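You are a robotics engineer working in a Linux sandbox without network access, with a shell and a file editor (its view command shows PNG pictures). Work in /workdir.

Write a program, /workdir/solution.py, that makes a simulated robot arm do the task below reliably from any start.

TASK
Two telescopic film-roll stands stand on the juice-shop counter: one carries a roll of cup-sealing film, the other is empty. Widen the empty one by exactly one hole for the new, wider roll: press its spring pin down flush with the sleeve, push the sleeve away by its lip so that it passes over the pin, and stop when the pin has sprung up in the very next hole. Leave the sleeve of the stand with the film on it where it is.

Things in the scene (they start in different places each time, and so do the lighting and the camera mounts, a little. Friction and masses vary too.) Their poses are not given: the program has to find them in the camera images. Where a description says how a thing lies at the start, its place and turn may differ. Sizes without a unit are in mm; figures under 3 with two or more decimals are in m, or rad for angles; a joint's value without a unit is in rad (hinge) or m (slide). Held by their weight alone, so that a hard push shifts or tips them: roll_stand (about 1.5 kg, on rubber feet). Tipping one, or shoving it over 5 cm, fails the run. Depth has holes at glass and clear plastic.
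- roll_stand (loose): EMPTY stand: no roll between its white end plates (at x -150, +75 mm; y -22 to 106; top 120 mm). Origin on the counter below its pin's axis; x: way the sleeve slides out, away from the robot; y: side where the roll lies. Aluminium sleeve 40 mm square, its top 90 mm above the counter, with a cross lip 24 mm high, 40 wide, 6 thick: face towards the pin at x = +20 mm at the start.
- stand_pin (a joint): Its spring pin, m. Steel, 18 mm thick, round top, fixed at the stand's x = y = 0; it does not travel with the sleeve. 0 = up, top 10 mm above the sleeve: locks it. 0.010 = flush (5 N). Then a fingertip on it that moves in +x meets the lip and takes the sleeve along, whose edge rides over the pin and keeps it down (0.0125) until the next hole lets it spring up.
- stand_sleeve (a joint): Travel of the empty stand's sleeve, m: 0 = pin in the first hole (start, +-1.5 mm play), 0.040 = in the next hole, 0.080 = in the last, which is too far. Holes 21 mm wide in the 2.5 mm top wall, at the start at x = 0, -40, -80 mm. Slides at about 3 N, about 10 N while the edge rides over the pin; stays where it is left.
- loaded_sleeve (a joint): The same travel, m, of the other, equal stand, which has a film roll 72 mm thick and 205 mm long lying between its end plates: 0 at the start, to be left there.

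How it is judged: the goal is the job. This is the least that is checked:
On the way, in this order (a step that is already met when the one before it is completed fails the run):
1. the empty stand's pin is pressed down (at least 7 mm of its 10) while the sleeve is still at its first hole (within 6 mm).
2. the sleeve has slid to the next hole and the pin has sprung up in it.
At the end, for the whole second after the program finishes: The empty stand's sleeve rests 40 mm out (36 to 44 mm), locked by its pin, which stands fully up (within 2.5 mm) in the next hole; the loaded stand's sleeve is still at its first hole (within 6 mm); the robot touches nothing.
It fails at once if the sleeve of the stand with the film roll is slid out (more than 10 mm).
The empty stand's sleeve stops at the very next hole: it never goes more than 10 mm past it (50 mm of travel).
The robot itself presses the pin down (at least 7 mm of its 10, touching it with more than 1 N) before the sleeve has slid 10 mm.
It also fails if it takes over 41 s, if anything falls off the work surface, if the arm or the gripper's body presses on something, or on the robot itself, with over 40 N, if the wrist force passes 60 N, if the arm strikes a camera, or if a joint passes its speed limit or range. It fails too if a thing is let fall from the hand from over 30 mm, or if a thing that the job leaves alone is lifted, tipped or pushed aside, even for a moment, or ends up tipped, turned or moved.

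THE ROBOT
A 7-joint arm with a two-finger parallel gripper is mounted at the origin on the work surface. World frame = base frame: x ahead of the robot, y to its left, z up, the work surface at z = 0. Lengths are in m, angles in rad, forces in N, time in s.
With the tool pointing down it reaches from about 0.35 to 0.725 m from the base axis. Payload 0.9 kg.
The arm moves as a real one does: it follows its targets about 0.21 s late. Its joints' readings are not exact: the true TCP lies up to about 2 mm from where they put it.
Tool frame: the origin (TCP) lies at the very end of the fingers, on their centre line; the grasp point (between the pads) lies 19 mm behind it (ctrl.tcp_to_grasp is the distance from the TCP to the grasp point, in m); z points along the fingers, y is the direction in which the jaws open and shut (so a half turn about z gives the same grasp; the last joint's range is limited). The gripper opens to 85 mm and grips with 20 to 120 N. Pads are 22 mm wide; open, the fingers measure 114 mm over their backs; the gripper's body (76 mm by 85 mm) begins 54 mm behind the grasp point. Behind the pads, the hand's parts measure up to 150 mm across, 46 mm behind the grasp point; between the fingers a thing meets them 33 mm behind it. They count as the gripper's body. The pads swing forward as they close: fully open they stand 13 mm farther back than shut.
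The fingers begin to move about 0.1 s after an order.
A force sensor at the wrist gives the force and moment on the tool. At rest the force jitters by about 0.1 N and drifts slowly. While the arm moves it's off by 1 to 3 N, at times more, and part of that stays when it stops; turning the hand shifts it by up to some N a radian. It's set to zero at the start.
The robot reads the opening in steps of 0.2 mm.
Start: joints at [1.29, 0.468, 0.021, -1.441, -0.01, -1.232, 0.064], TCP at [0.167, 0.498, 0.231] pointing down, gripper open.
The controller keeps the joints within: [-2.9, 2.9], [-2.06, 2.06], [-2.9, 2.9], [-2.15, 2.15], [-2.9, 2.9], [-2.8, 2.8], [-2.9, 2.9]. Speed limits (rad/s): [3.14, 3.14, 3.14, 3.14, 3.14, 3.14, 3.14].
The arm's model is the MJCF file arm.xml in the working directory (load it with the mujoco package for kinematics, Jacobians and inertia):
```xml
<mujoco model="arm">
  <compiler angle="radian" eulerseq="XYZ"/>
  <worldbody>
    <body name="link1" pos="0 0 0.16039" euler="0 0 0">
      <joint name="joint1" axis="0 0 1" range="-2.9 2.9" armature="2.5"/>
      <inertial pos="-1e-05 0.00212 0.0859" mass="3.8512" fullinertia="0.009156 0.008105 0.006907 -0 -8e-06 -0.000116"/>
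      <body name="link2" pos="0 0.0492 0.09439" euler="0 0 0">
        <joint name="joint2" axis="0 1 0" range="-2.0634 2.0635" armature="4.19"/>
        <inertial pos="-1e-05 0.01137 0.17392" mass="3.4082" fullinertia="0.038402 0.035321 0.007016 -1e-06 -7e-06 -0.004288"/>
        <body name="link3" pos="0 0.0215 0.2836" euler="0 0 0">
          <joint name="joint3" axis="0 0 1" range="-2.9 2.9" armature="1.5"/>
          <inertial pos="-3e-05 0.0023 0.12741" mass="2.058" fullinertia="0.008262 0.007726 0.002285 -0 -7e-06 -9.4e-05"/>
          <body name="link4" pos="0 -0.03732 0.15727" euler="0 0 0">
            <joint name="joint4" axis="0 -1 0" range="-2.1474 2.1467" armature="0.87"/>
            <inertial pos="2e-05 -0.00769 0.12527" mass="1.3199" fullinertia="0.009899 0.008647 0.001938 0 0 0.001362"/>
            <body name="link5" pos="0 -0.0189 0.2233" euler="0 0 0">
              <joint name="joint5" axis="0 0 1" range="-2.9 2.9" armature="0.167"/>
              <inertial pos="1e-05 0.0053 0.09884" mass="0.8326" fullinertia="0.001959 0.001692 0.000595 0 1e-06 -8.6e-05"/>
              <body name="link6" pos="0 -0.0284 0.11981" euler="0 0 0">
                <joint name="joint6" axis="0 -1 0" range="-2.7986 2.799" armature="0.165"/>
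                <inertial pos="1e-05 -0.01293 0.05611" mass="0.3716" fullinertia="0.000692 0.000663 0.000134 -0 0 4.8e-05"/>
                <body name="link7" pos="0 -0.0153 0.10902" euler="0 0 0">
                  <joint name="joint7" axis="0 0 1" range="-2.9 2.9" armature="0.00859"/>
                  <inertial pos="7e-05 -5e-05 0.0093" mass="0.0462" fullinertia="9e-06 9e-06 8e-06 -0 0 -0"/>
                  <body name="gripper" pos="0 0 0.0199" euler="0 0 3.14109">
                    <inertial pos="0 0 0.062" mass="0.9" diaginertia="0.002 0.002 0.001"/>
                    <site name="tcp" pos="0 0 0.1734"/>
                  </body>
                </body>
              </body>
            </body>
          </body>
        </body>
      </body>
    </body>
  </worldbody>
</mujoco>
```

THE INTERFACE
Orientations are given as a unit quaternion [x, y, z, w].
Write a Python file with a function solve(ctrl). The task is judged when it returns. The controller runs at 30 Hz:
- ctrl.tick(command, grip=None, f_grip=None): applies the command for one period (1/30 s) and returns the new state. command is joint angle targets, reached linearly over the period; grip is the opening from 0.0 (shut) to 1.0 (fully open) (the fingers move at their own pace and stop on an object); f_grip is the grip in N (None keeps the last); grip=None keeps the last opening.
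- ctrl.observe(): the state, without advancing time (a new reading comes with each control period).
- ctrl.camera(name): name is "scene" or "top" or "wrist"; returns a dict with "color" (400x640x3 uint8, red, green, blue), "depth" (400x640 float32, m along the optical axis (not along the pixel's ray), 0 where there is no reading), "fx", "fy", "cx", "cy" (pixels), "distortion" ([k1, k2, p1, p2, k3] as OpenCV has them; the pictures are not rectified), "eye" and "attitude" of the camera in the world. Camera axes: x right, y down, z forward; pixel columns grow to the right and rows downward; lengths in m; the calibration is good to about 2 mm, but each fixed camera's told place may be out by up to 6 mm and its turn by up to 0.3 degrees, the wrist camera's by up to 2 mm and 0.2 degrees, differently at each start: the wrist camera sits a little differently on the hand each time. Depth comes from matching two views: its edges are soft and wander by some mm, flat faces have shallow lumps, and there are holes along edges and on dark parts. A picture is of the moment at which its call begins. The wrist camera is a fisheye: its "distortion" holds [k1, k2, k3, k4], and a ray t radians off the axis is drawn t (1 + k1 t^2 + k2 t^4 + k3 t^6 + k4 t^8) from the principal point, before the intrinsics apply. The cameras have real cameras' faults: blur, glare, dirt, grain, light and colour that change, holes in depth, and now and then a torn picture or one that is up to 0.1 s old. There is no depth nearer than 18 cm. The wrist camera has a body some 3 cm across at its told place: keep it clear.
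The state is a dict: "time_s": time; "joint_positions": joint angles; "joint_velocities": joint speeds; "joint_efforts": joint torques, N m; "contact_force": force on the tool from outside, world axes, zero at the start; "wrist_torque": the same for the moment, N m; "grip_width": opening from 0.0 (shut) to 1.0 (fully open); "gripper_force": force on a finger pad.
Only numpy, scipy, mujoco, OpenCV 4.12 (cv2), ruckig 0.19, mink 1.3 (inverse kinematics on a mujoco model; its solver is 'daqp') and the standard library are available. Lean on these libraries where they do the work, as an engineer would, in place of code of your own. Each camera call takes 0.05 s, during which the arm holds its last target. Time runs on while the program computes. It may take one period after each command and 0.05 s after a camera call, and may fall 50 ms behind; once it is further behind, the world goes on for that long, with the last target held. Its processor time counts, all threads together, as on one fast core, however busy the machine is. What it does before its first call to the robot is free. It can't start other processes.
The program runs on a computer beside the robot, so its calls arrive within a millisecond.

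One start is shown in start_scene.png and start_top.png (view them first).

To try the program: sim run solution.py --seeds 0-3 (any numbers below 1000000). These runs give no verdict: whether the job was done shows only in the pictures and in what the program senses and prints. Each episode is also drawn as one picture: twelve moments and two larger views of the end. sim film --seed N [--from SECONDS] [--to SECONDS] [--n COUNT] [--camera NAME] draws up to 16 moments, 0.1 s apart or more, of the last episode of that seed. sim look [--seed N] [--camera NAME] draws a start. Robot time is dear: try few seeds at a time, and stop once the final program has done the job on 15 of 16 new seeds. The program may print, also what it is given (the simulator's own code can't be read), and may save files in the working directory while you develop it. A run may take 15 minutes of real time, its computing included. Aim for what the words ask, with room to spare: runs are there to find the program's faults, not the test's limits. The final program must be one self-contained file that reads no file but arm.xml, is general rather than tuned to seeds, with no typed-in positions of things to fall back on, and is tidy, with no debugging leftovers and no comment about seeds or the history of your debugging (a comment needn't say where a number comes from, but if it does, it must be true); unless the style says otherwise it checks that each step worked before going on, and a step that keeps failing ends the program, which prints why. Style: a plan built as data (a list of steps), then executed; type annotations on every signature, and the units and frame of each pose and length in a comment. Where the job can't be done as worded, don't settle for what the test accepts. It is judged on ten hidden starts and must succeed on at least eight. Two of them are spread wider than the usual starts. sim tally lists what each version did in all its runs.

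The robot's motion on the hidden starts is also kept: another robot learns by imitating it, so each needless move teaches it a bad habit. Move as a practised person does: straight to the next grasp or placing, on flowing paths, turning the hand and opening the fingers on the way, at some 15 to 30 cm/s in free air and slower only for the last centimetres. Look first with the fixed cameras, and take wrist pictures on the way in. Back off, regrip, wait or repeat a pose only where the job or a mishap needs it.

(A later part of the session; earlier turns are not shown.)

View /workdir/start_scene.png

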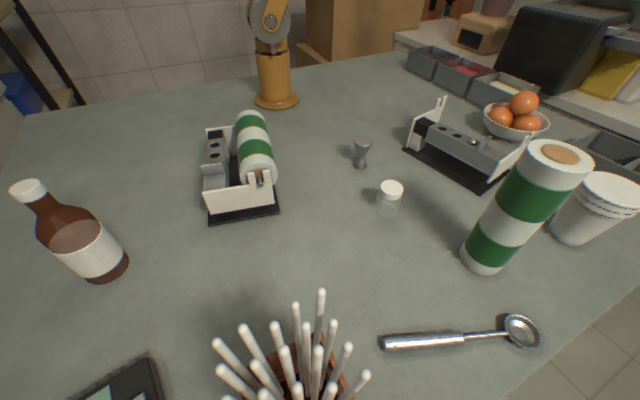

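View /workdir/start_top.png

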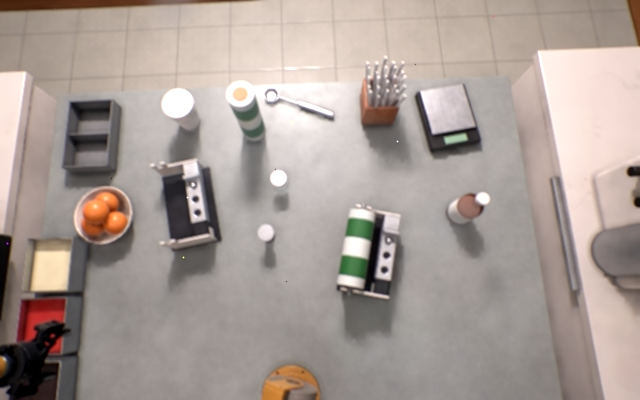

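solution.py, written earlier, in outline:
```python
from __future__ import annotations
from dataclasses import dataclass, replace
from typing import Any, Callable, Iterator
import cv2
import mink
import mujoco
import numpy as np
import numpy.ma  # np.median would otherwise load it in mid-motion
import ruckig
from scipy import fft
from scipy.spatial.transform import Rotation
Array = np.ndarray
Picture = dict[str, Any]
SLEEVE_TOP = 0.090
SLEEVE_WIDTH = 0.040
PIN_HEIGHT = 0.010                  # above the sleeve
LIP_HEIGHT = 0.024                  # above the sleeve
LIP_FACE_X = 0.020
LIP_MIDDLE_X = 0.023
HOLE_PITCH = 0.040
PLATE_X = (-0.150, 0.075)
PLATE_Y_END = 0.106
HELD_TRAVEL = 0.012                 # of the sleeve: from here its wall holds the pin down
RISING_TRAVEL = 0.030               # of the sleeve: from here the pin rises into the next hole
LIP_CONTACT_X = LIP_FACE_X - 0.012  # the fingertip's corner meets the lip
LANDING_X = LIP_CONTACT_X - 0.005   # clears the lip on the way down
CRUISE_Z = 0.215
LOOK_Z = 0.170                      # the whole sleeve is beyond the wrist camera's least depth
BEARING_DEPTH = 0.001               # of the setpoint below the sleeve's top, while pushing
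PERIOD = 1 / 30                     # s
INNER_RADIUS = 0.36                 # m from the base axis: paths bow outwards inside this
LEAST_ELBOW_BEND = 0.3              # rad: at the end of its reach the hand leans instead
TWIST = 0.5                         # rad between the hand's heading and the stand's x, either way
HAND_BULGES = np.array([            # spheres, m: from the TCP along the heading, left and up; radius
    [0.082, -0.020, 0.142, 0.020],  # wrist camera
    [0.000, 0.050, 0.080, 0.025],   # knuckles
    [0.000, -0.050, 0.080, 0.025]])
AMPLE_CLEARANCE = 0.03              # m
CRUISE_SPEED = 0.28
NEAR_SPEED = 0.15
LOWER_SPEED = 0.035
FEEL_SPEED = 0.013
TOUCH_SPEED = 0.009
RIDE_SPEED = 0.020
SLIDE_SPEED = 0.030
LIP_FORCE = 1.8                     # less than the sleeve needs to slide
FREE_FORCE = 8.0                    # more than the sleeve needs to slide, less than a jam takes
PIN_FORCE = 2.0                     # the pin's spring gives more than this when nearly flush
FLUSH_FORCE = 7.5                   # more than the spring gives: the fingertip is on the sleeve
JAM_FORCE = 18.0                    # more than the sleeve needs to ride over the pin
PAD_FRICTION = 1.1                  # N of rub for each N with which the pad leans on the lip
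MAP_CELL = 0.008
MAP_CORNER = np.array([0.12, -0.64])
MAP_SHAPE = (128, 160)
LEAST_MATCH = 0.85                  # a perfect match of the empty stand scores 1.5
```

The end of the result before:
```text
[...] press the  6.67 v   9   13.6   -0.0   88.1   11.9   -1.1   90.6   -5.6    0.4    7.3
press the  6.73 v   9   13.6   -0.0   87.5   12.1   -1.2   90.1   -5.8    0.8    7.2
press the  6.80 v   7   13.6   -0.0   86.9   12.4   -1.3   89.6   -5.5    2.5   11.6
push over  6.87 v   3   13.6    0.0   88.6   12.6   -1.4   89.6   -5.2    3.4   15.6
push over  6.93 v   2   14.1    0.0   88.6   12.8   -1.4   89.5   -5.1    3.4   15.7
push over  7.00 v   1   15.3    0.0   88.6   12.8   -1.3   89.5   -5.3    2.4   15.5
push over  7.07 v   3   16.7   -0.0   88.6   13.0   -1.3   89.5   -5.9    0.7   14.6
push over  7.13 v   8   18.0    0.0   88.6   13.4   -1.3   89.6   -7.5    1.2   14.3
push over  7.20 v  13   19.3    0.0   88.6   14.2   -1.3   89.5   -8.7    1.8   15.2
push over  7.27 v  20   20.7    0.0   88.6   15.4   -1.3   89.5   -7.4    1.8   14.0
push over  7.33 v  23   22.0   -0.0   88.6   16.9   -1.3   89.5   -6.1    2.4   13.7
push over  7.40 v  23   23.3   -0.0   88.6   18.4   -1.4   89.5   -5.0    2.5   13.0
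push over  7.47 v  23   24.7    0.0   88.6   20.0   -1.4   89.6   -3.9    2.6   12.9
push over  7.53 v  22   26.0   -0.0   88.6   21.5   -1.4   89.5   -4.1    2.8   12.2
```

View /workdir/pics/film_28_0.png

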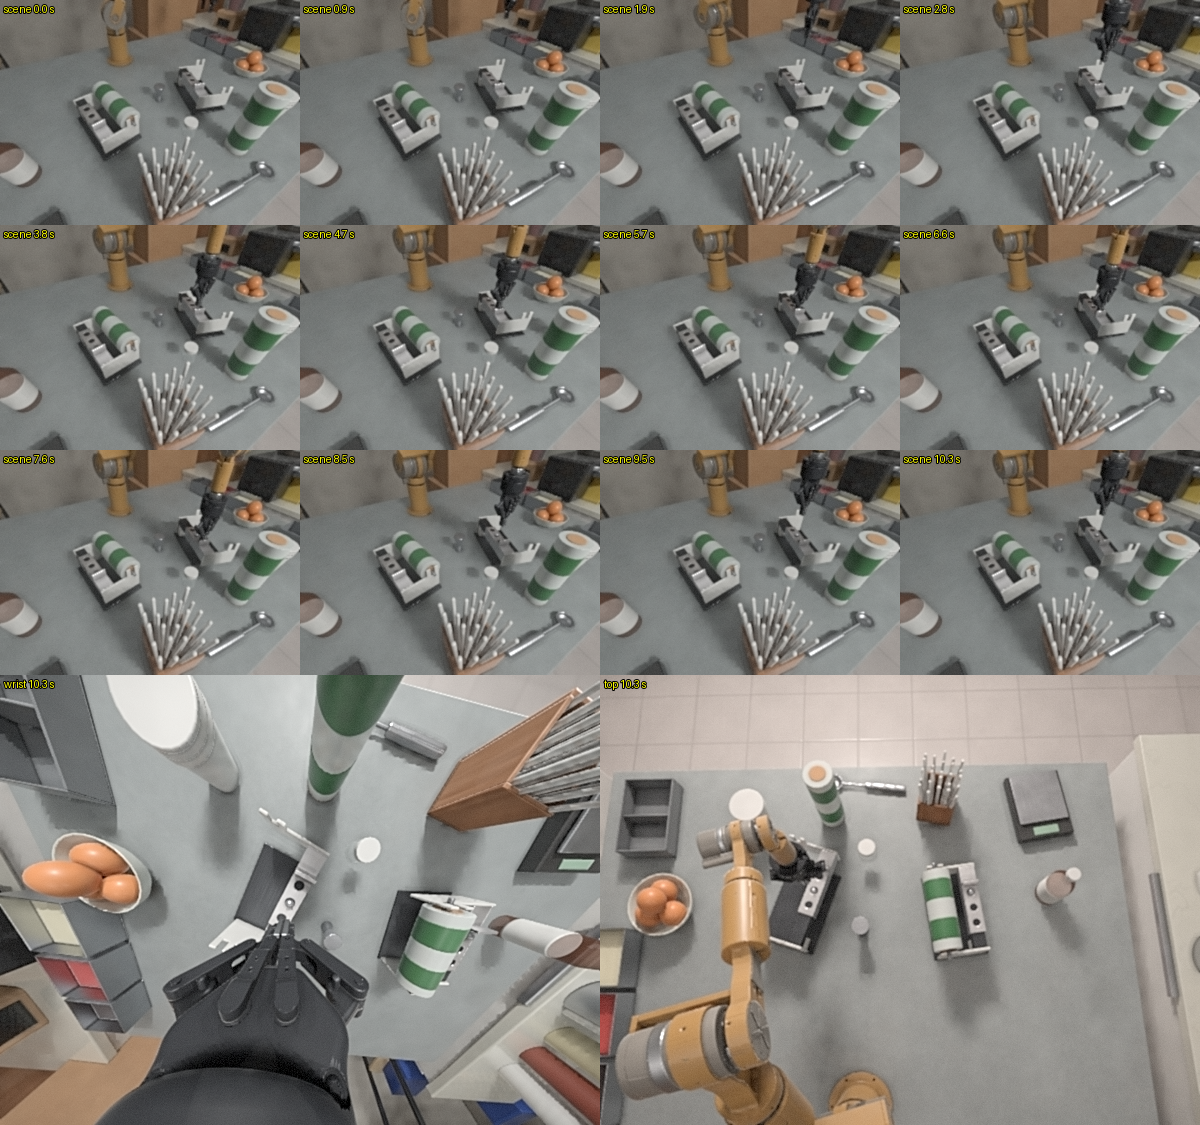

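```bash
cd /workdir; sed -n '18,125p;235,600p' solution.py; awk 'length>120' solution.py
```

```text

from dataclasses import dataclass, replace
from typing import Any, Callable, Iterator

import cv2
import mink
import mujoco
import numpy as np
import numpy.ma  # np.median would otherwise load it in mid-motion
import ruckig
from scipy import fft
from scipy.spatial.transform import Rotation

Array = np.ndarray
Picture = dict[str, Any]

# The stand (m, stand frame, sleeve at its first hole).
SLEEVE_TOP = 0.090
SLEEVE_WIDTH = 0.040
PIN_HEIGHT = 0.010                  # above the sleeve
LIP_HEIGHT = 0.024                  # above the sleeve
LIP_FACE_X = 0.020
LIP_MIDDLE_X = 0.023
HOLE_PITCH = 0.040
PLATE_X = (-0.150, 0.075)
PLATE_Y_END = 0.106
HELD_TRAVEL = 0.012                 # of the sleeve: from here its wall holds the pin down
RISING_TRAVEL = 0.030               # of the sleeve: from here the pin rises into the next hole

# Places of the TCP (m, stand frame, sleeve at its first hole).
LIP_CONTACT_X = LIP_FACE_X - 0.012  # the fingertip's corner meets the lip
LANDING_X = LIP_CONTACT_X - 0.005   # clears the lip on the way down
CRUISE_Z = 0.215
LOOK_Z = 0.170                      # the whole sleeve is beyond the wrist camera's least depth
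BEARING_DEPTH = 0.001               # of the setpoint below the sleeve's top, while pushing

# The robot.
PERIOD = 1 / 30                     # s
INNER_RADIUS = 0.36                 # m from the base axis: paths bow outwards inside this
LEAST_ELBOW_BEND = 0.3              # rad: at the end of its reach the hand leans instead
TWIST = 0.5                         # rad between the hand's heading and the stand's x, either way
HAND_BULGES = np.array([            # spheres, m: from the TCP along the heading, left and up; radius
    [0.082, -0.020, 0.142, 0.020],  # wrist camera
    [0.000, 0.050, 0.080, 0.025],   # knuckles
    [0.000, -0.050, 0.080, 0.025]])
AMPLE_CLEARANCE = 0.03              # m

# Speeds (m/s).
CRUISE_SPEED = 0.28
NEAR_SPEED = 0.15
LOWER_SPEED = 0.035
FEEL_SPEED = 0.013
TOUCH_SPEED = 0.009
RIDE_SPEED = 0.020
SLIDE_SPEED = 0.030

# Forces (N).
LIP_FORCE = 1.8                     # less than the sleeve needs to slide
FREE_FORCE = 8.0                    # more than the sleeve needs to slide, less than a jam takes
PIN_FORCE = 2.0                     # the pin's spring gives more than this when nearly flush
FLUSH_FORCE = 7.5                   # more than the spring gives: the fingertip is on the sleeve
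JAM_FORCE = 18.0                    # more than the sleeve needs to ride over the pin
PAD_FRICTION = 1.1                  # N of rub for each N with which the pad leans on the lip

# The height map (m, world frame).
MAP_CELL = 0.008
MAP_CORNER = np.array([0.12, -0.64])
MAP_SHAPE = (128, 160)
LEAST_MATCH = 0.85                  # a perfect match of the empty stand scores 1.5

MOST_TRIES = 3
MOST_PICTURES = 10


class StepFailed(Exception):
    """A step's check was not met; the message says why."""


@dataclass(frozen=True)
class Stand:
    """What is known of the empty stand."""

    x: float                    # m, world frame, pin's axis
    y: float                    # m, world frame
    yaw: float                  # rad, from the world's x to the stand's
    travel: float = 0.0         # m the sleeve has slid out
    pin_height: float = 0.0     # m the pin was seen to stand above the sleeve

    @property
    def axes(self) -> Array:
        """The stand's axes as columns, world frame."""
        return Rotation.from_euler("z", self.yaw).as_matrix()

    @property
    def widened(self) -> bool:
        """Whether the pin stands up in the second hole."""
        return abs(self.travel - HOLE_PITCH) < 0.004 and self.pin_height > 0.8 * PIN_HEIGHT

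    def to_world(self, points: Array) -> Array:
        """Points (m) from the stand frame to the world frame."""
        return points @ self.axes.T + [self.x, self.y, 0.0]

    def to_stand(self, points: Array) -> Array:
        """Points (m) from the world frame to the stand frame."""
        return (points - [self.x, self.y, 0.0]) @ self.axes



    values = np.array([[view.x, view.y, view.yaw, view.travel, view.pin_height] for view in views])
    for earlier in values[-2::-1]:
        if np.all(np.abs(earlier - values[-1]) < tolerance):
            return Stand(*(earlier + values[-1]) / 2)
    return None


def roomier_twist(stand: Stand, points: Array) -> float:
    """The hand's twist (rad): to the left, unless tall points (m, world frame) leave more room right."""
    tall = stand.to_stand(points[points[:, 2] > 1.5 * SLEEVE_TOP])

    def clearance(twist: float) -> float:
        """Least gap (m) between the hand and the columns under the tall points, during the push."""
        gaps = [AMPLE_CLEARANCE]
        for x in (LIP_CONTACT_X, LIP_CONTACT_X + HOLE_PITCH):
            centres = Rotation.from_euler("z", twist).apply(HAND_BULGES[:, :3]) + [x, 0.0, SLEEVE_TOP]
            offsets = centres[:, None] - tall
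            offsets[..., 2] = np.maximum(offsets[..., 2], 0.0)
            gaps.append(np.min(np.linalg.norm(offsets, axis=2) - HAND_BULGES[:, 3:], initial=np.inf))
        return min(gaps)

    return max((TWIST, -TWIST), key=clearance)


# ---------------------------------------------------------------- motion

class Arm:
    """Streams jerk-limited TCP motion, whose goal may change on the way, with the fingers shut."""

    def __init__(self, ctrl: Any) -> None:
        model = mujoco.MjModel.from_xml_path("arm.xml")
        model.joint("joint4").range[1] = -LEAST_ELBOW_BEND
        self._ctrl = ctrl
        self._data = mujoco.MjData(model)
        self._ik = mink.Configuration(model)
        self._limits = [mink.ConfigurationLimit(model, min_distance_from_limits=0.04)]
        self._reach = mink.FrameTask("tcp", "site", position_cost=1.0, orientation_cost=0.05)
        self._elbow_up = mink.PostureTask(model, cost=[0, 0, 0.01, 0, 0.01, 0, 0])
        self._elbow_up.set_target(np.zeros(model.nq))
        self._planner = ruckig.Ruckig(4)
        self._request = ruckig.InputParameter(4)
        self._path = ruckig.Trajectory(4)
        self._path_time = 0.0   # s along the current path
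        self.state = ctrl.observe()
        self._ik.update(self.state["joint_positions"])
        x_axis = self._tcp().xmat.reshape(3, 3)[:, 0]
        self._request.current_position = [*self.position, np.arctan2(x_axis[1], x_axis[0])]

    def _tcp(self) -> Any:
        """The TCP's site as the joint readings put it."""
        self._data.qpos[:] = self.state["joint_positions"]
        mujoco.mj_kinematics(self._ik.model, self._data)
        return self._data.site("tcp")

    @property
    def position(self) -> Array:
        """Where the TCP is (m, world frame)."""
        return self._tcp().xpos.copy()

    @property
    def setpoint(self) -> Array:
        """The pose last commanded (m and rad, world frame); the arm follows it late."""
        return np.array(self._request.current_position)

    @property
    def force(self) -> Array:
        """The force on the tool (N, world axes)."""
        return np.array(self.state["contact_force"])

    @property
    def path_done(self) -> bool:
        """Whether the setpoint has reached the goal."""
        return self._path_time >= self._path.duration

    def aim(self, goal: Array, speed: float, end_speed: float = 0.0, straight: bool = True) -> None:
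        """Head for a pose (m and rad, world frame) at a speed, to pass it at end_speed (m/s).

        If not straight, the speed is the vertical one and the hand gets above the goal as soon as it can.
        """
        way = goal[:3] - self.setpoint[:3]
        way /= max(np.linalg.norm(way), 1e-9)
        request = self._request
        request.target_position = goal
        request.target_velocity = [*(end_speed * way if straight else [0.0, 0.0, -end_speed]), 0.0]
        limits = [speed * max(np.abs(way).max(), 0.5)] * 3 if straight else [CRUISE_SPEED, CRUISE_SPEED, speed]
        request.max_velocity = [*limits, 1.2]
        request.max_acceleration = [0.5 if straight else 0.9] * 2 + [0.5, 2.5]
        request.max_jerk = [3.0 if straight else 6.0] * 2 + [3.0, 15.0]
        request.synchronization = ruckig.Synchronization.Phase if straight else ruckig.Synchronization.No
        self._planner.calculate(request, self._path)
        self._path_time = 0.0

    def halt(self, pose: Array) -> None:
        """Drop the path and put the setpoint, at rest, on a nearby pose (m and rad, world frame)."""
        self._request.current_position = pose
        self._request.current_velocity = self._request.current_acceleration = [0.0] * 4
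        self.aim(pose, TOUCH_SPEED)

    def tick(self) -> None:
        """Advance along the path by one control period."""
        request = self._request
        self._path_time += PERIOD
        request.current_position, request.current_velocity, request.current_acceleration = (
            self._path.at_time(self._path_time))
        self.state = self._ctrl.tick(self._joints_for(self.setpoint), grip=0.0)

    def follow(self, settle: float = 0.0) -> Iterator[None]:
        """Run the path to its end and for settle (s) more, yielding after each period."""
        while self._path_time < self._path.duration + settle:
            self.tick()
            yield

    def run(self) -> None:
        """Run the path to its end."""
        while not self.path_done:
            self.tick()

    def look(self, camera: str) -> Picture:
        """Take a picture."""
        return self._ctrl.camera(camera)

    def _joints_for(self, pose: Array) -> Array:
        """Joint angles (rad) for a pose (m and rad, world frame), kept from folding the elbow."""
        radius = np.hypot(*pose[:2])
        bow = 5.0 * max(INNER_RADIUS - radius, 0.0) ** 2  # m outwards
        turn = Rotation.from_euler("ZX", [pose[3], np.pi]).as_matrix()
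        place = np.r_[pose[:2] * (1 + bow / radius), pose[2]]
        self._reach.set_target(mink.SE3.from_rotation_and_translation(mink.SO3.from_matrix(turn), place))
        for _ in range(3):
            step = mink.solve_ik(self._ik, [self._reach, self._elbow_up], 1.0, "daqp", 1e-5, limits=self._limits)
            self._ik.integrate_inplace(step, 1.0)
        return self._ik.q.copy()


# ---------------------------------------------------------------- steps

@dataclass
class Job:
    """What the steps share."""

    arm: Arm
    stand: Stand | None = None
    twist: float = TWIST                # rad from the stand's x to the hand's heading
    lip_x: float = LIP_CONTACT_X        # m, stand frame: where the TCP met the lip
    zero_x: float = LIP_CONTACT_X       # m, stand frame: where it would meet it at the first hole
    sleeve_z: float = SLEEVE_TOP        # m, stand frame: where the TCP met the sleeve's top
    free_force: Array | None = None     # N, world axes: the sensor's reading just before contact

    def pose(self, x: float, z: float) -> Array:
        """World pose (m and rad) over the sleeve's centre line at x and z (m, stand frame)."""
        return np.r_[self.stand.to_world(np.array([x, 0.0, z])), self.stand.yaw + self.twist]

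    @property
    def tcp(self) -> Array:
        """Where the TCP is (m, stand frame)."""
        return self.stand.to_stand(self.arm.position)

    @property
    def load(self) -> Array:
        """The contact force on the fingertip (N, stand axes)."""
        return (self.arm.force - self.free_force) @ self.stand.axes

    def follow_sleeve(self) -> float:
        """Note the travel (m) to which the fingertip has pushed the sleeve, and return it."""
        self.stand = replace(self.stand, travel=self.tcp[0] - self.zero_x, pin_height=0.0)
        return self.stand.travel

    def yield_to_contact(self) -> None:
        """Stop pressing on: bring the setpoint back to where the TCP is."""
        self.arm.halt(np.r_[self.arm.position, self.arm.setpoint[3:]])


def find_stand(job: Job) -> None:
    """Find the stand with an empty bay in the top camera's depth."""
    points = levelled(point_cloud(job.arm.look("top"), 2))
    score, stand = match_stand(points)
    if score < LEAST_MATCH:
        raise StepFailed(f"no empty stand in view (best match {score:.2f})")
    job.stand, job.twist = stand, roomier_twist(stand, points)


def survey(job: Job) -> None:
    """Take wrist pictures as the hand moves, until two agree on the stand."""
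    views: list[Stand] = []
    guess = job.stand
    for _ in range(MOST_PICTURES):
        view = measure_stand(job.arm.look("wrist"), guess)
        if view is not None:
            views.append(view)
            agreed = agreed_stand(views)
            if agreed is not None:
                job.stand = agreed
                return
        for _ in range(4):
            job.arm.tick()
    raise StepFailed("the wrist camera gave no two agreeing views of the sleeve")


def approach(job: Job) -> None:
    """Fly to the pin, shutting the fingers, and measure the stand while curving down to it."""
    arm, goal = job.arm, job.pose(LANDING_X, LOOK_Z)
    if np.linalg.norm(goal[:2] - arm.setpoint[:2]) > 0.1:
        arm.aim(job.pose(LANDING_X, CRUISE_Z), CRUISE_SPEED)
        while np.linalg.norm(goal[:2] - arm.position[:2]) > 0.14 and not arm.path_done:
            arm.tick()
        glimpse = measure_stand(arm.look("wrist"), job.stand)
        if glimpse is not None and np.hypot(glimpse.x - job.stand.x, glimpse.y - job.stand.y) < 0.02:
            job.stand = glimpse
            goal = job.pose(LANDING_X, LOOK_Z)
    arm.aim(goal, 0.07, straight=False)
    while np.linalg.norm(goal[:2] - arm.position[:2]) > 0.04 and not arm.path_done:
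        arm.tick()
    survey(job)
    if job.stand.travel > HOLE_PITCH + 0.004:
        raise StepFailed(f"the sleeve is already {1000 * job.stand.travel:.0f} mm out")
    if arm.state["grip_width"] > 0.05:
        raise StepFailed("the fingers have not shut")


def meet_lip(job: Job) -> None:
    """Come down just before the lip and drift forward, above the pin, until the fingertip feels it."""
    arm, travel = job.arm, job.stand.travel
    lip_top = SLEEVE_TOP + LIP_HEIGHT
    arm.aim(job.pose(LANDING_X + travel, lip_top + 0.008), NEAR_SPEED, LOWER_SPEED, straight=False)
    arm.run()
    job.free_force = arm.force
    arm.aim(job.pose(LANDING_X + travel, lip_top - 0.003), LOWER_SPEED, FEEL_SPEED, straight=False)
    arm.run()
    arm.aim(job.pose(LIP_CONTACT_X + travel + 0.007, SLEEVE_TOP + PIN_HEIGHT + 0.002), FEEL_SPEED)
    for _ in arm.follow(settle=0.4):
        if job.load[2] > FREE_FORCE:
            job.yield_to_contact()
            raise StepFailed("the fingertip came down on the lip")
        if job.tcp[2] > lip_top - 0.002:
            job.free_force += 0.2 * np.clip(arm.force - job.free_force, -1.0, 1.0)
        elif -job.load[0] > LIP_FORCE and job.tcp[0] > LIP_CONTACT_X + travel - 0.004:
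            job.lip_x, job.zero_x = job.tcp[0], job.tcp[0] - travel
            arm.halt(job.pose(job.lip_x, arm.setpoint[2]))
            return
    raise StepFailed("the fingertip did not feel the lip")


def press_pin(job: Job) -> None:
    """Press down along the lip until the pin is flush and the fingertip rests on the sleeve."""
    arm = job.arm
    furthest_x = job.lip_x  # m, stand frame: touching the lip takes up some of the sleeve's play
    arm.aim(job.pose(job.lip_x, SLEEVE_TOP + 0.004), 0.025, TOUCH_SPEED, straight=False)
    for _ in arm.follow():
        furthest_x = max(furthest_x, job.tcp[0])
        if job.load[2] > JAM_FORCE:
            job.yield_to_contact()
            raise StepFailed("the pin does not give")

    x = furthest_x + 0.003  # m, stand frame: the sinking pin gives more play; keep leaning on the lip
    trace = []  # (TCP's z in m, stand frame; upward force in N)
    arm.aim(job.pose(x, SLEEVE_TOP - 0.008), TOUCH_SPEED, straight=False)
    for _ in arm.follow():
        trace.append((job.tcp[2], job.load[2]))
        if job.load[2] - PAD_FRICTION * np.clip(-job.load[0], 0.0, FREE_FORCE) > FLUSH_FORCE:
            break
    else:
        raise StepFailed("the fingertip did not meet the sleeve")
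    job.sleeve_z = job.tcp[2]
    arm.halt(job.pose(x, job.sleeve_z - BEARING_DEPTH))
    if job.sleeve_z > SLEEVE_TOP + 0.003:
        raise StepFailed(f"the fingertip stopped {1000 * (job.sleeve_z - SLEEVE_TOP):.0f} mm above the sleeve")
    spring = np.median([force for z, force in trace if z < job.sleeve_z + 0.004])
    if pin_not_held(job) and spring < PIN_FORCE:
        raise StepFailed("the fingertip missed the pin")


def push_over_pin(job: Job) -> None:
    """Push the lip until the sleeve's wall holds the pin down and the sleeve runs freely."""
    job.arm.aim(job.pose(job.zero_x + 2 * HELD_TRAVEL, job.sleeve_z - BEARING_DEPTH), RIDE_SPEED)
    for _ in job.arm.follow(settle=0.3):
        push, travel = -job.load[0], job.follow_sleeve()
        if travel > HELD_TRAVEL and push < FREE_FORCE:
            return
        if travel > HELD_TRAVEL + 0.003 or push > JAM_FORCE:
            break
    job.yield_to_contact()
    raise StepFailed("the sleeve did not pass over the pin")


def push_to_hole(job: Job) -> None:
    """Push the lip on, by one hole in all or until the pin, sprung up, locks the sleeve."""
    job.arm.aim(job.pose(job.zero_x + HOLE_PITCH + 0.002, job.sleeve_z), SLIDE_SPEED)
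    for _ in job.arm.follow(settle=0.2):
        push, travel = -job.load[0], job.follow_sleeve()
        if push > (FREE_FORCE if travel > RISING_TRAVEL else JAM_FORCE):
            job.yield_to_contact()
            break
    if job.stand.travel < HOLE_PITCH - 0.005:
        raise StepFailed("the sleeve stuck before the next hole")


def withdraw(job: Job) -> None:
    """Rise back and away from the lip, to where the wrist camera sees both pin and lip."""
    job.arm.aim(job.pose(LANDING_X, LOOK_Z + 0.01), NEAR_SPEED)
    job.arm.run()


def inspect(job: Job) -> None:
    """See that the pin stands up in the second hole."""
    survey(job)
    if not job.stand.widened:
        raise StepFailed(f"the sleeve is {1000 * job.stand.travel:.0f} mm out "
                         f"and the pin {1000 * job.stand.pin_height:.0f} mm up")


# ---------------------------------------------------------------- plan

@dataclass(frozen=True)
class Step:
    """One entry of the plan; its action raises StepFailed if its check is not met."""

    name: str
    action: Callable[[Job], None]
    resume_at: str                                      # the step to go on from after a failure
    recover: Callable[[Job], None] | None = None        # what to do before that
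    needed: Callable[[Job], bool] = lambda job: True


def not_widened(job: Job) -> bool:
    """Whether the sleeve has yet to reach the second hole."""
    return not job.stand.widened


def pin_not_held(job: Job) -> bool:
    """Whether the sleeve has yet to pass over the pin."""
    return job.stand.travel < HELD_TRAVEL


PLAN = [
    Step("find the stand", find_stand, "find the stand"),
    Step("approach", approach, "approach", withdraw),
    Step("meet the lip", meet_lip, "approach", withdraw, not_widened),
    Step("press the pin", press_pin, "approach", withdraw, not_widened),
    Step("push over the pin", push_over_pin, "approach", withdraw, pin_not_held),
    Step("push to the next hole", push_to_hole, "approach", withdraw, not_widened),
    Step("withdraw", withdraw, "withdraw", None, not_widened),
    Step("inspect", inspect, "approach"),
]


def execute(plan: list[Step], job: Job) -> bool:
    """Run the plan; False if a step kept failing."""
    names = [step.name for step in plan]
    failures = dict.fromkeys(names, 0)
    index = 0
    while index < len(plan):
        step = plan[index]
        try:
            if step.needed(job):
                step.action(job)
            index += 1
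        except StepFailed as reason:
            failures[step.name] += 1
            print(f"'{step.name}' failed ({failures[step.name]} of {MOST_TRIES} tries): {reason}")
            if step.recover is not None:
                step.recover(job)
            if failures[step.name] == MOST_TRIES:
                return False
            index = names.index(step.resume_at)
    return True
```

```bash
cd /workdir; python - <<'E'
import re
s=open('solution.py').read()
s=re.sub(r'\n{4,}','\n\n\n',s)
s=s.replace("arm.aim(goal, 0.07,","arm.aim(goal, SURVEY_SPEED,").replace("+ 0.004), 0.025, TOUCH","+ 0.004), PRESS_SPEED, TOUCH")
s=s.replace("LOWER_SPEED = 0.035\n","SURVEY_SPEED = 0.07\nLOWER_SPEED = 0.035\nPRESS_SPEED = 0.025\n")
s=s.replace("NEAR_SPEED = 0.15\n","NEAR_SPEED = 0.15\n")
open('solution.py','w').write(s)
E
cat > fuzz.py <<'E'
import solution as S,numpy as np
S.Arm._joints_for=lambda s,p:s.state['joint_positions']
class C:
    def observe(s):return dict(joint_positions=np.array([1.29,.468,.021,-1.441,-.01,-1.232,.064]))
    def tick(s,q,grip):return s.observe()
r=np.random.default_rng(0);bad=0;worst=0
for i in range(600):
    j=S.Job(S.Arm(C()),S.Stand(r.uniform(.38,.7),r.uniform(-.35,.3),r.uniform(-.8,.8)),r.choice([.5,-.5]));a=j.arm
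    def jig(m):j.stand=S.Stand(j.stand.x+r.normal()*m,j.stand.y+r.normal()*m,j.stand.yaw+r.normal()*m*3)
    def T(n):
        for _ in range(n):a.tick()
    try:
        g=j.pose(.003,.215);a.aim(g,.28)
        while np.linalg.norm(g[:2]-a.setpoint[:2])>.08:a.tick()
        jig(.005);a.aim(j.pose(.003,.17),.07,straight=False);T(r.integers(10,25));jig(.001)
        a.aim(j.pose(.003,.122),.15,.035,False);a.run();a.aim(j.pose(.003,.111),.035,.013,False);a.run()
        a.aim(j.pose(.015,.102),.013);T(r.integers(15,35));x=r.uniform(.005,.011);a.halt(j.pose(x,a.setpoint[2]))
        a.aim(j.pose(x,.094),.025,.009,False);a.run();a.aim(j.pose(x+.004,.082),.009,straight=False);T(22);z=r.uniform(.088,.092)
        a.halt(j.pose(x+.004,z-.001));a.aim(j.pose(x+.024,z-.001),.02);T(r.integers(18,30));a.aim(j.pose(x+.042,z),.03);a.run();T(6)
        a.aim(j.pose(.003,.18),.15);a.run()
    except Exception as e:bad+=1;print(str(e)[:300])
print('bad',bad)
E
python fuzz.py && sim run solution.py --seeds 100-107
```

```text
bad 0
seed 100: ran (10.43 s, 0.07 s of it while the program computed)
  peaks (forces smoothed over 0.04 s; joint_speed as a share of its limit): {'wrist_N': 17.76, 'joint_speed': 0.22}
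  printed:
    Done: sleeve 40.4 mm out, pin 9.8 mm up.
seed 101: ran (11.3 s)
  peaks (forces smoothed over 0.04 s; joint_speed as a share of its limit): {'wrist_N': 19.97, 'joint_speed': 0.25}
  printed:
    Done: sleeve 40.3 mm out, pin 9.8 mm up.
seed 102: ran (9.83 s)
  peaks (forces smoothed over 0.04 s; joint_speed as a share of its limit): {'wrist_N': 23.56, 'joint_speed': 0.21}
  printed:
    Done: sleeve 40.5 mm out, pin 9.8 mm up.
seed 103: ran (11.93 s)
  peaks (forces smoothed over 0.04 s; joint_speed as a share of its limit): {'wrist_N': 17.67, 'joint_speed': 0.26}
  printed:
    Done: sleeve 40.9 mm out, pin 9.8 mm up.
seed 104: ran (10.5 s)
  peaks (forces smoothed over 0.04 s; joint_speed as a share of its limit): {'wrist_N': 18.13, 'joint_speed': 0.18}
  printed:
    Done: sleeve 40.4 mm out, pin 9.6 mm up.
seed 105: ran (10.1 s)
  peaks (forces smoothed over 0.04 s; joint_speed as a share of its limit): {'wrist_N': 18.82, 'joint_speed': 0.17}
  printed:
    Done: sleeve 40.3 mm out, pin 9.5 mm up.
seed 106: ran (11.77 s)
  peaks (forces smoothed over 0.04 s; joint_speed as a share of its limit): {'wrist_N': 18.59, 'joint_speed': 0.26}
  printed:
    Done: sleeve 40.2 mm out, pin 9.8 mm up.
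seed 107: ran (9.87 s)
  peaks (forces smoothed over 0.04 s; joint_speed as a share of its limit): {'wrist_N': 23.57, 'joint_speed': 0.2}
  printed:
    Done: sleeve 40.3 mm out, pin 9.8 mm up.
seed 100 drawn, picture: /workdir/pics/film_36_100.png
seed 101 drawn, picture: /workdir/pics/film_36_101.png
seed 102 drawn, picture: /workdir/pics/film_36_102.png
seed 103 drawn, picture: /workdir/pics/film_36_103.png
seed 104 drawn, picture: /workdir/pics/film_36_104.png
seed 105 drawn, picture: /workdir/pics/film_36_105.png
seed 106 drawn, picture: /workdir/pics/film_36_106.png
seed 107 drawn, picture: /workdir/pics/film_36_107.png
8 run
```

```bash
cd /workdir; sim run solution.py --seeds 108-115 | grep -v drawn; python - <<'E'
import cv2,glob,numpy as np
for k,a in enumerate((100,108)):
    t=[]
    for s in range(a,a+8):
        im=cv2.imread(glob.glob(f'pics/film_*_{s}.png')[0])
        t.append(np.hstack([np.vstack([cv2.resize(im[0:225,0:300],(300,225)),im[450:675,900:1200]]),im[675:1125,100:500]]))
    cv2.imwrite(f'm{k}.png',np.vstack([np.hstack(t[i:i+2]) for i in(0,2,4,6)]))
E
```

View /workdir/m0.png

View /workdir/m1.png

```text
seed 108: ran (10.5 s, 0.07 s of it while the program computed)
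  peaks (forces smoothed over 0.04 s; joint_speed as a share of its limit): {'wrist_N': 18.53, 'joint_speed': 0.2}
  printed:
    Done: sleeve 40.7 mm out, pin 9.7 mm up.
seed 109: ran (11.4 s)
  peaks (forces smoothed over 0.04 s; joint_speed as a share of its limit): {'wrist_N': 19.0, 'joint_speed': 0.27}
  printed:
    Done: sleeve 40.7 mm out, pin 9.5 mm up.
seed 110: ran (10.1 s)
  peaks (forces smoothed over 0.04 s; joint_speed as a share of its limit): {'wrist_N': 17.5, 'joint_speed': 0.17}
  printed:
    Done: sleeve 40.8 mm out, pin 9.8 mm up.
seed 111: ran (9.9 s)
  peaks (forces smoothed over 0.04 s; joint_speed as a share of its limit): {'wrist_N': 24.69, 'joint_speed': 0.22}
  printed:
    Done: sleeve 40.2 mm out, pin 9.5 mm up.
seed 112: ran (9.82 s, 0.12 s of it while the program computed)
  peaks (forces smoothed over 0.04 s; joint_speed as a share of its limit): {'wrist_N': 22.47, 'joint_speed': 0.19}
  printed:
    Done: sleeve 39.9 mm out, pin 9.6 mm up.
seed 113: ran (11.47 s)
  peaks (forces smoothed over 0.04 s; joint_speed as a share of its limit): {'wrist_N': 20.38, 'joint_speed': 0.3}
  printed:
    Done: sleeve 40.3 mm out, pin 9.5 mm up.
seed 114: ran (11.82 s, 0.05 s of it while the program computed)
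  peaks (forces smoothed over 0.04 s; joint_speed as a share of its limit): {'wrist_N': 18.13, 'joint_speed': 0.25}
  printed:
    Done: sleeve 40.3 mm out, pin 9.7 mm up.
seed 115: ran (11.6 s)
  peaks (forces smoothed over 0.04 s; joint_speed as a share of its limit): {'wrist_N': 20.18, 'joint_speed': 0.3}
  printed:
    Done: sleeve 40.5 mm out, pin 9.7 mm up.
8 run
```

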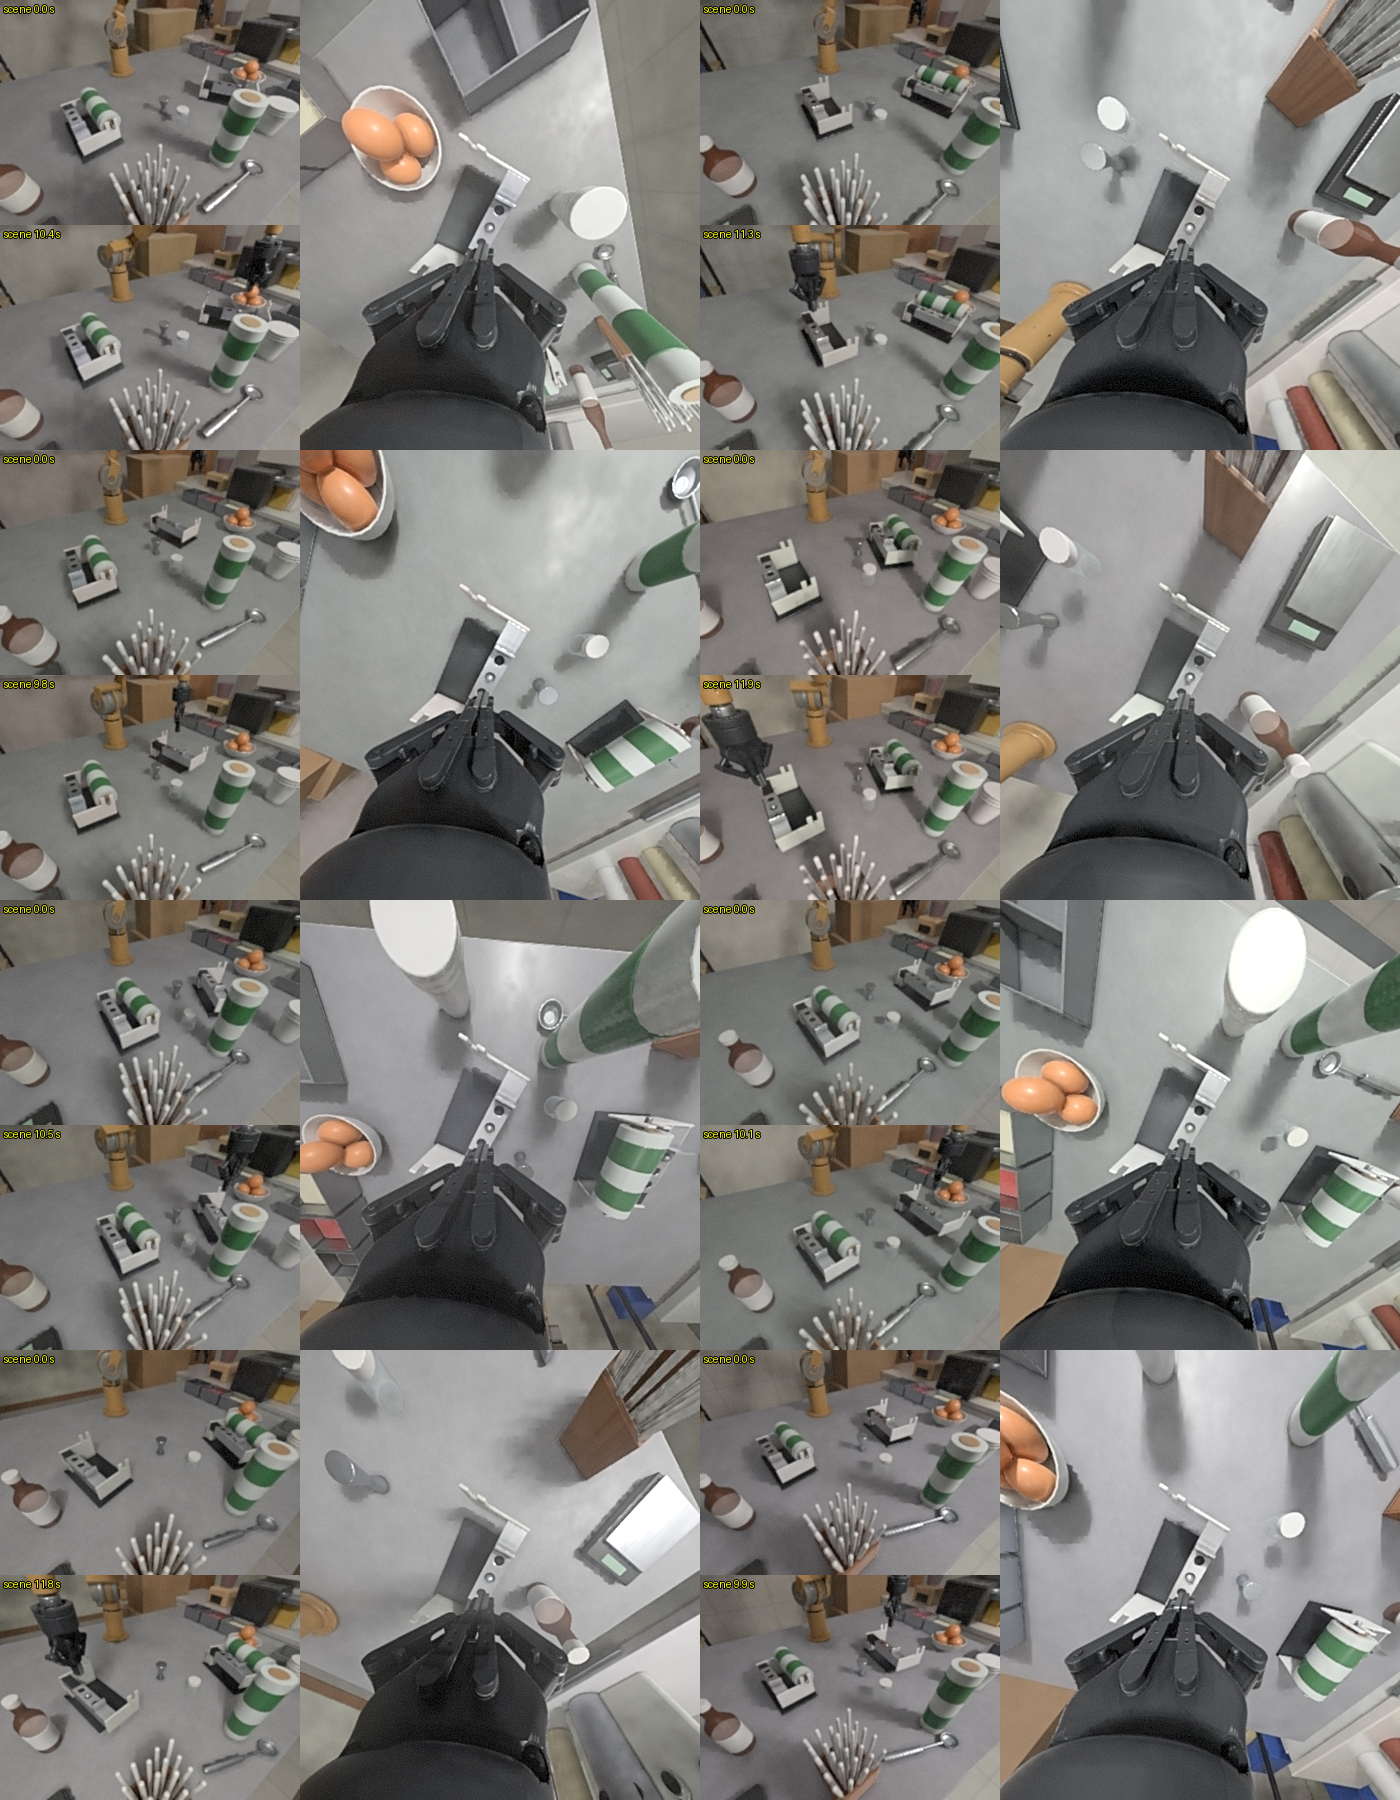

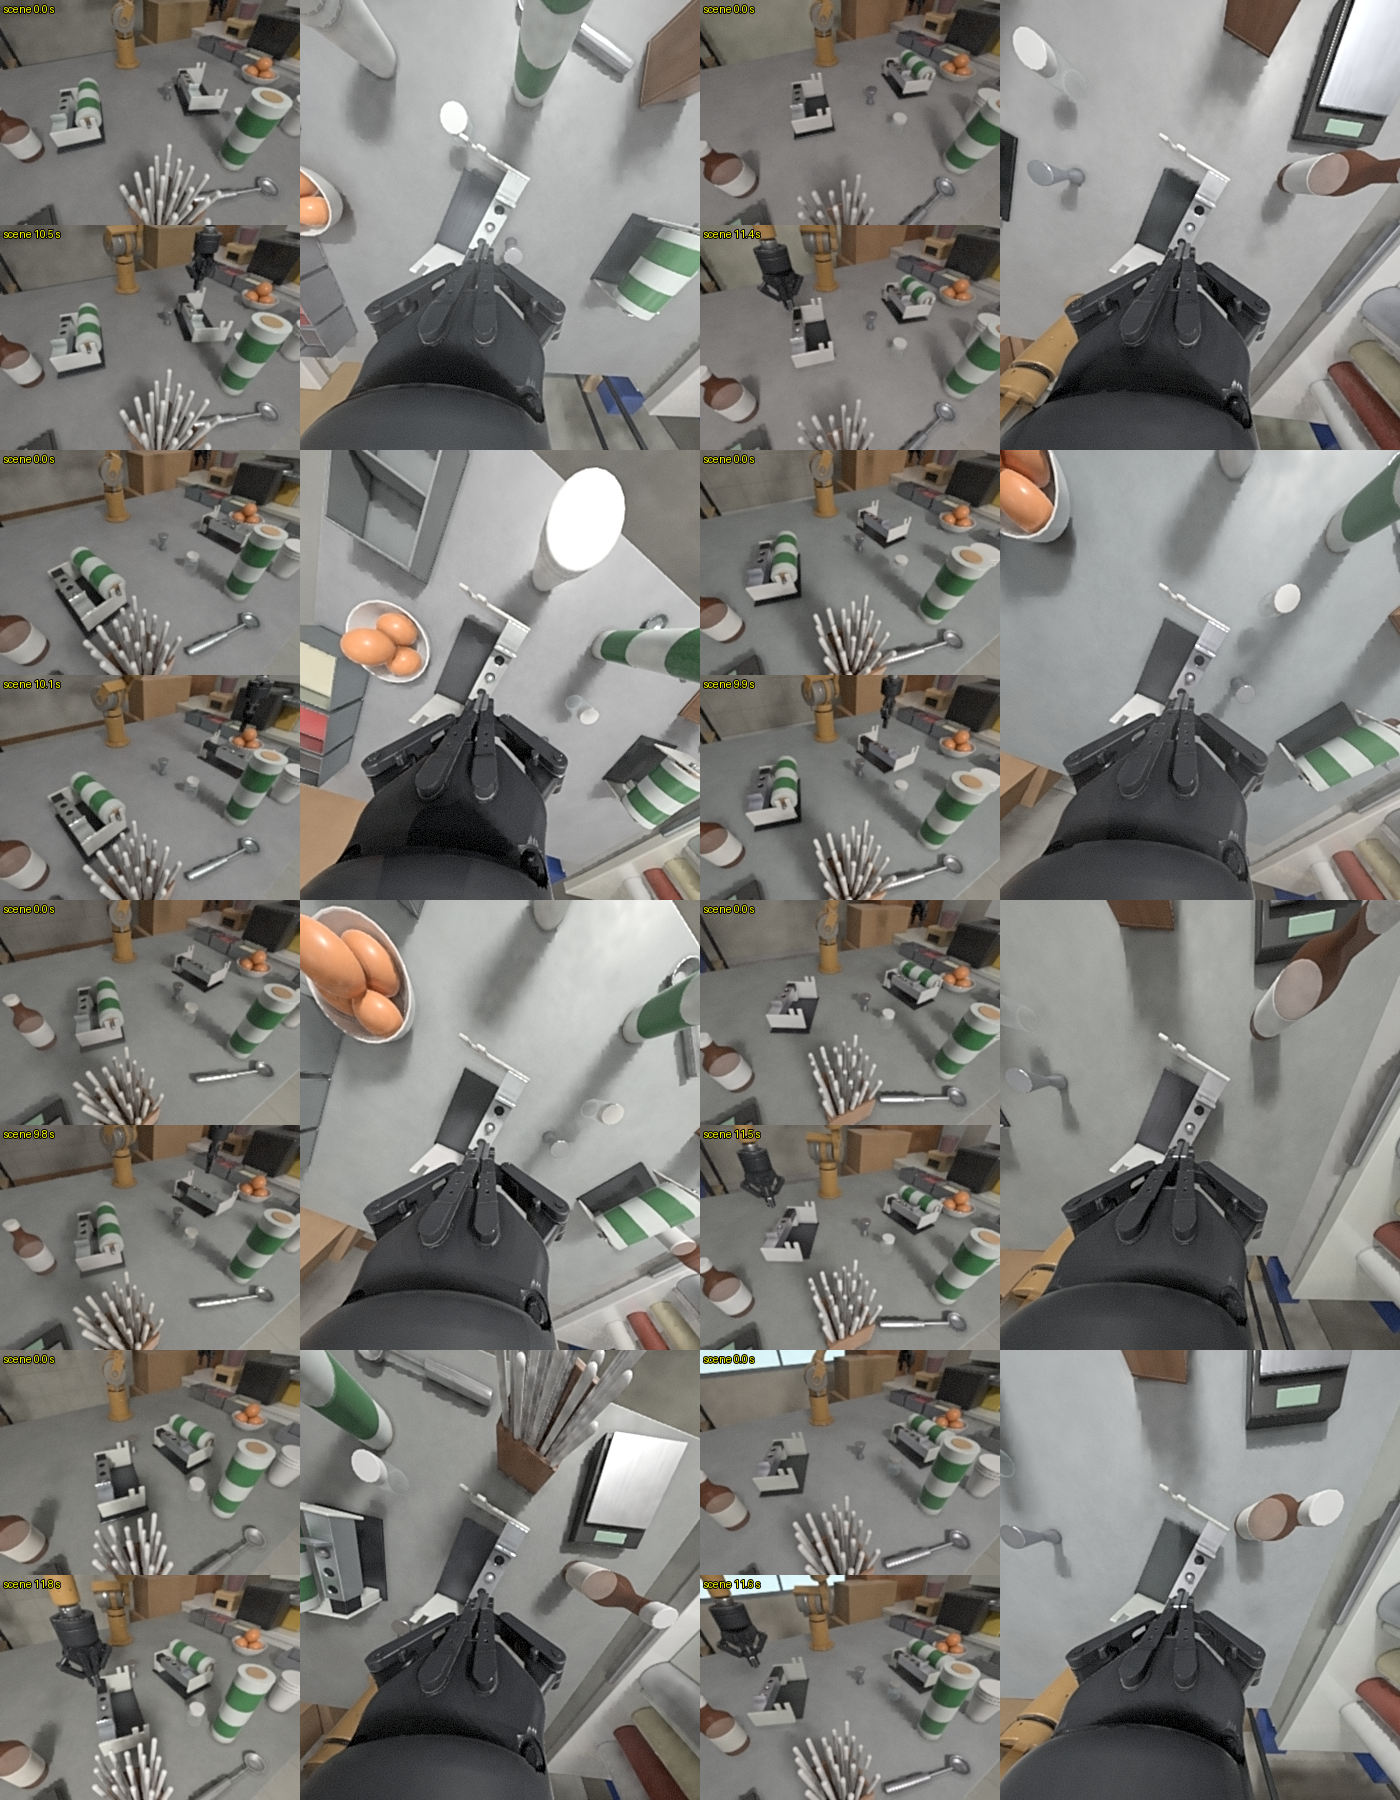

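```bash
cd /workdir; sim film --seed 108 --from 5 --to 9 --n 8 --camera wrist | tee /tmp/o; cp $(awk '{print $NF}' /tmp/o) m.png; sim tally; mkdir -p dev; mv base.py cap.py dbg.py ex?.py fault.py fine.py fuzz.py iktest.py offl.py show.py tail.py v?.py vis.py m0.png m1.png data dev/; ls
```

View /workdir/m.png

```text
picture: /workdir/pics/part_1_108.png
version 1, cap.py: 8 runs, on seeds 0-7; peak wrist force 0 N, highest fall 0 mm, largest shift of a thing to be left alone 0 mm
version 2, ex1.py: 3 runs, on seeds 2-4; peak wrist force 1 N, highest fall 0 mm, largest shift of a thing to be left alone 0 mm
version 3, ex2.py: 1 runs, on seeds 2; peak wrist force 32 N, highest fall 0 mm, largest shift of a thing to be left alone 0 mm
version 4, ex3.py: 2 runs, on seeds 2-3; peak wrist force 18 N, highest fall 0 mm, largest shift of a thing to be left alone 0 mm
version 5, dbg.py: 3 runs, on seeds 2-4; peak wrist force 17 N, highest fall 0 mm, largest shift of a thing to be left alone 0 mm
version 6, dbg.py: 3 runs, on seeds 2-4; peak wrist force 16 N, highest fall 0 mm, largest shift of a thing to be left alone 0 mm
version 7, ex4.py: 1 runs, on seeds 3; peak wrist force 5 N, highest fall 0 mm, largest shift of a thing to be left alone 0 mm
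version 8, dbg.py: 2 runs, on seeds 2-3; peak wrist force 15 N, highest fall 0 mm, largest shift of a thing to be left alone 0 mm
version 9, dbg.py: 2 runs, on seeds 2-3; peak wrist force 23 N, highest fall 0 mm, largest shift of a thing to be left alone 0 mm
version 10, fault.py: 1 runs, on seeds 5; peak wrist force 21 N, highest fall 0 mm, largest shift of a thing to be left alone 0 mm
version 11, dbg.py: 2 runs, on seeds 0-1; peak wrist force 21 N, highest fall 0 mm, largest shift of a thing to be left alone 0 mm
version 12, solution.py as it stands: 16 runs, on seeds 100-115; peak wrist force 25 N, highest fall 0 mm, largest shift of a thing to be left alone 0 mm
arm.xml
dev
m.png
pics
solution.py
start_scene.png
start_top.png
```

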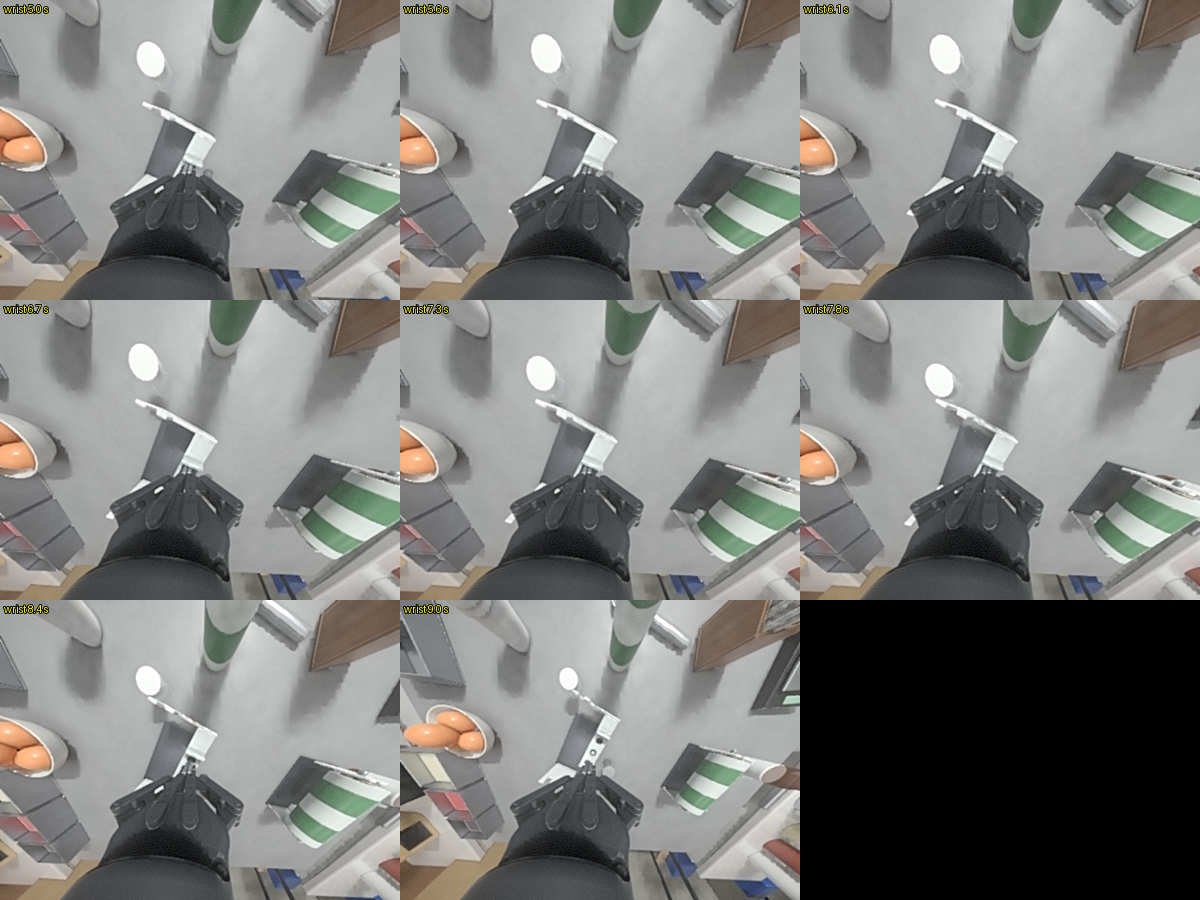

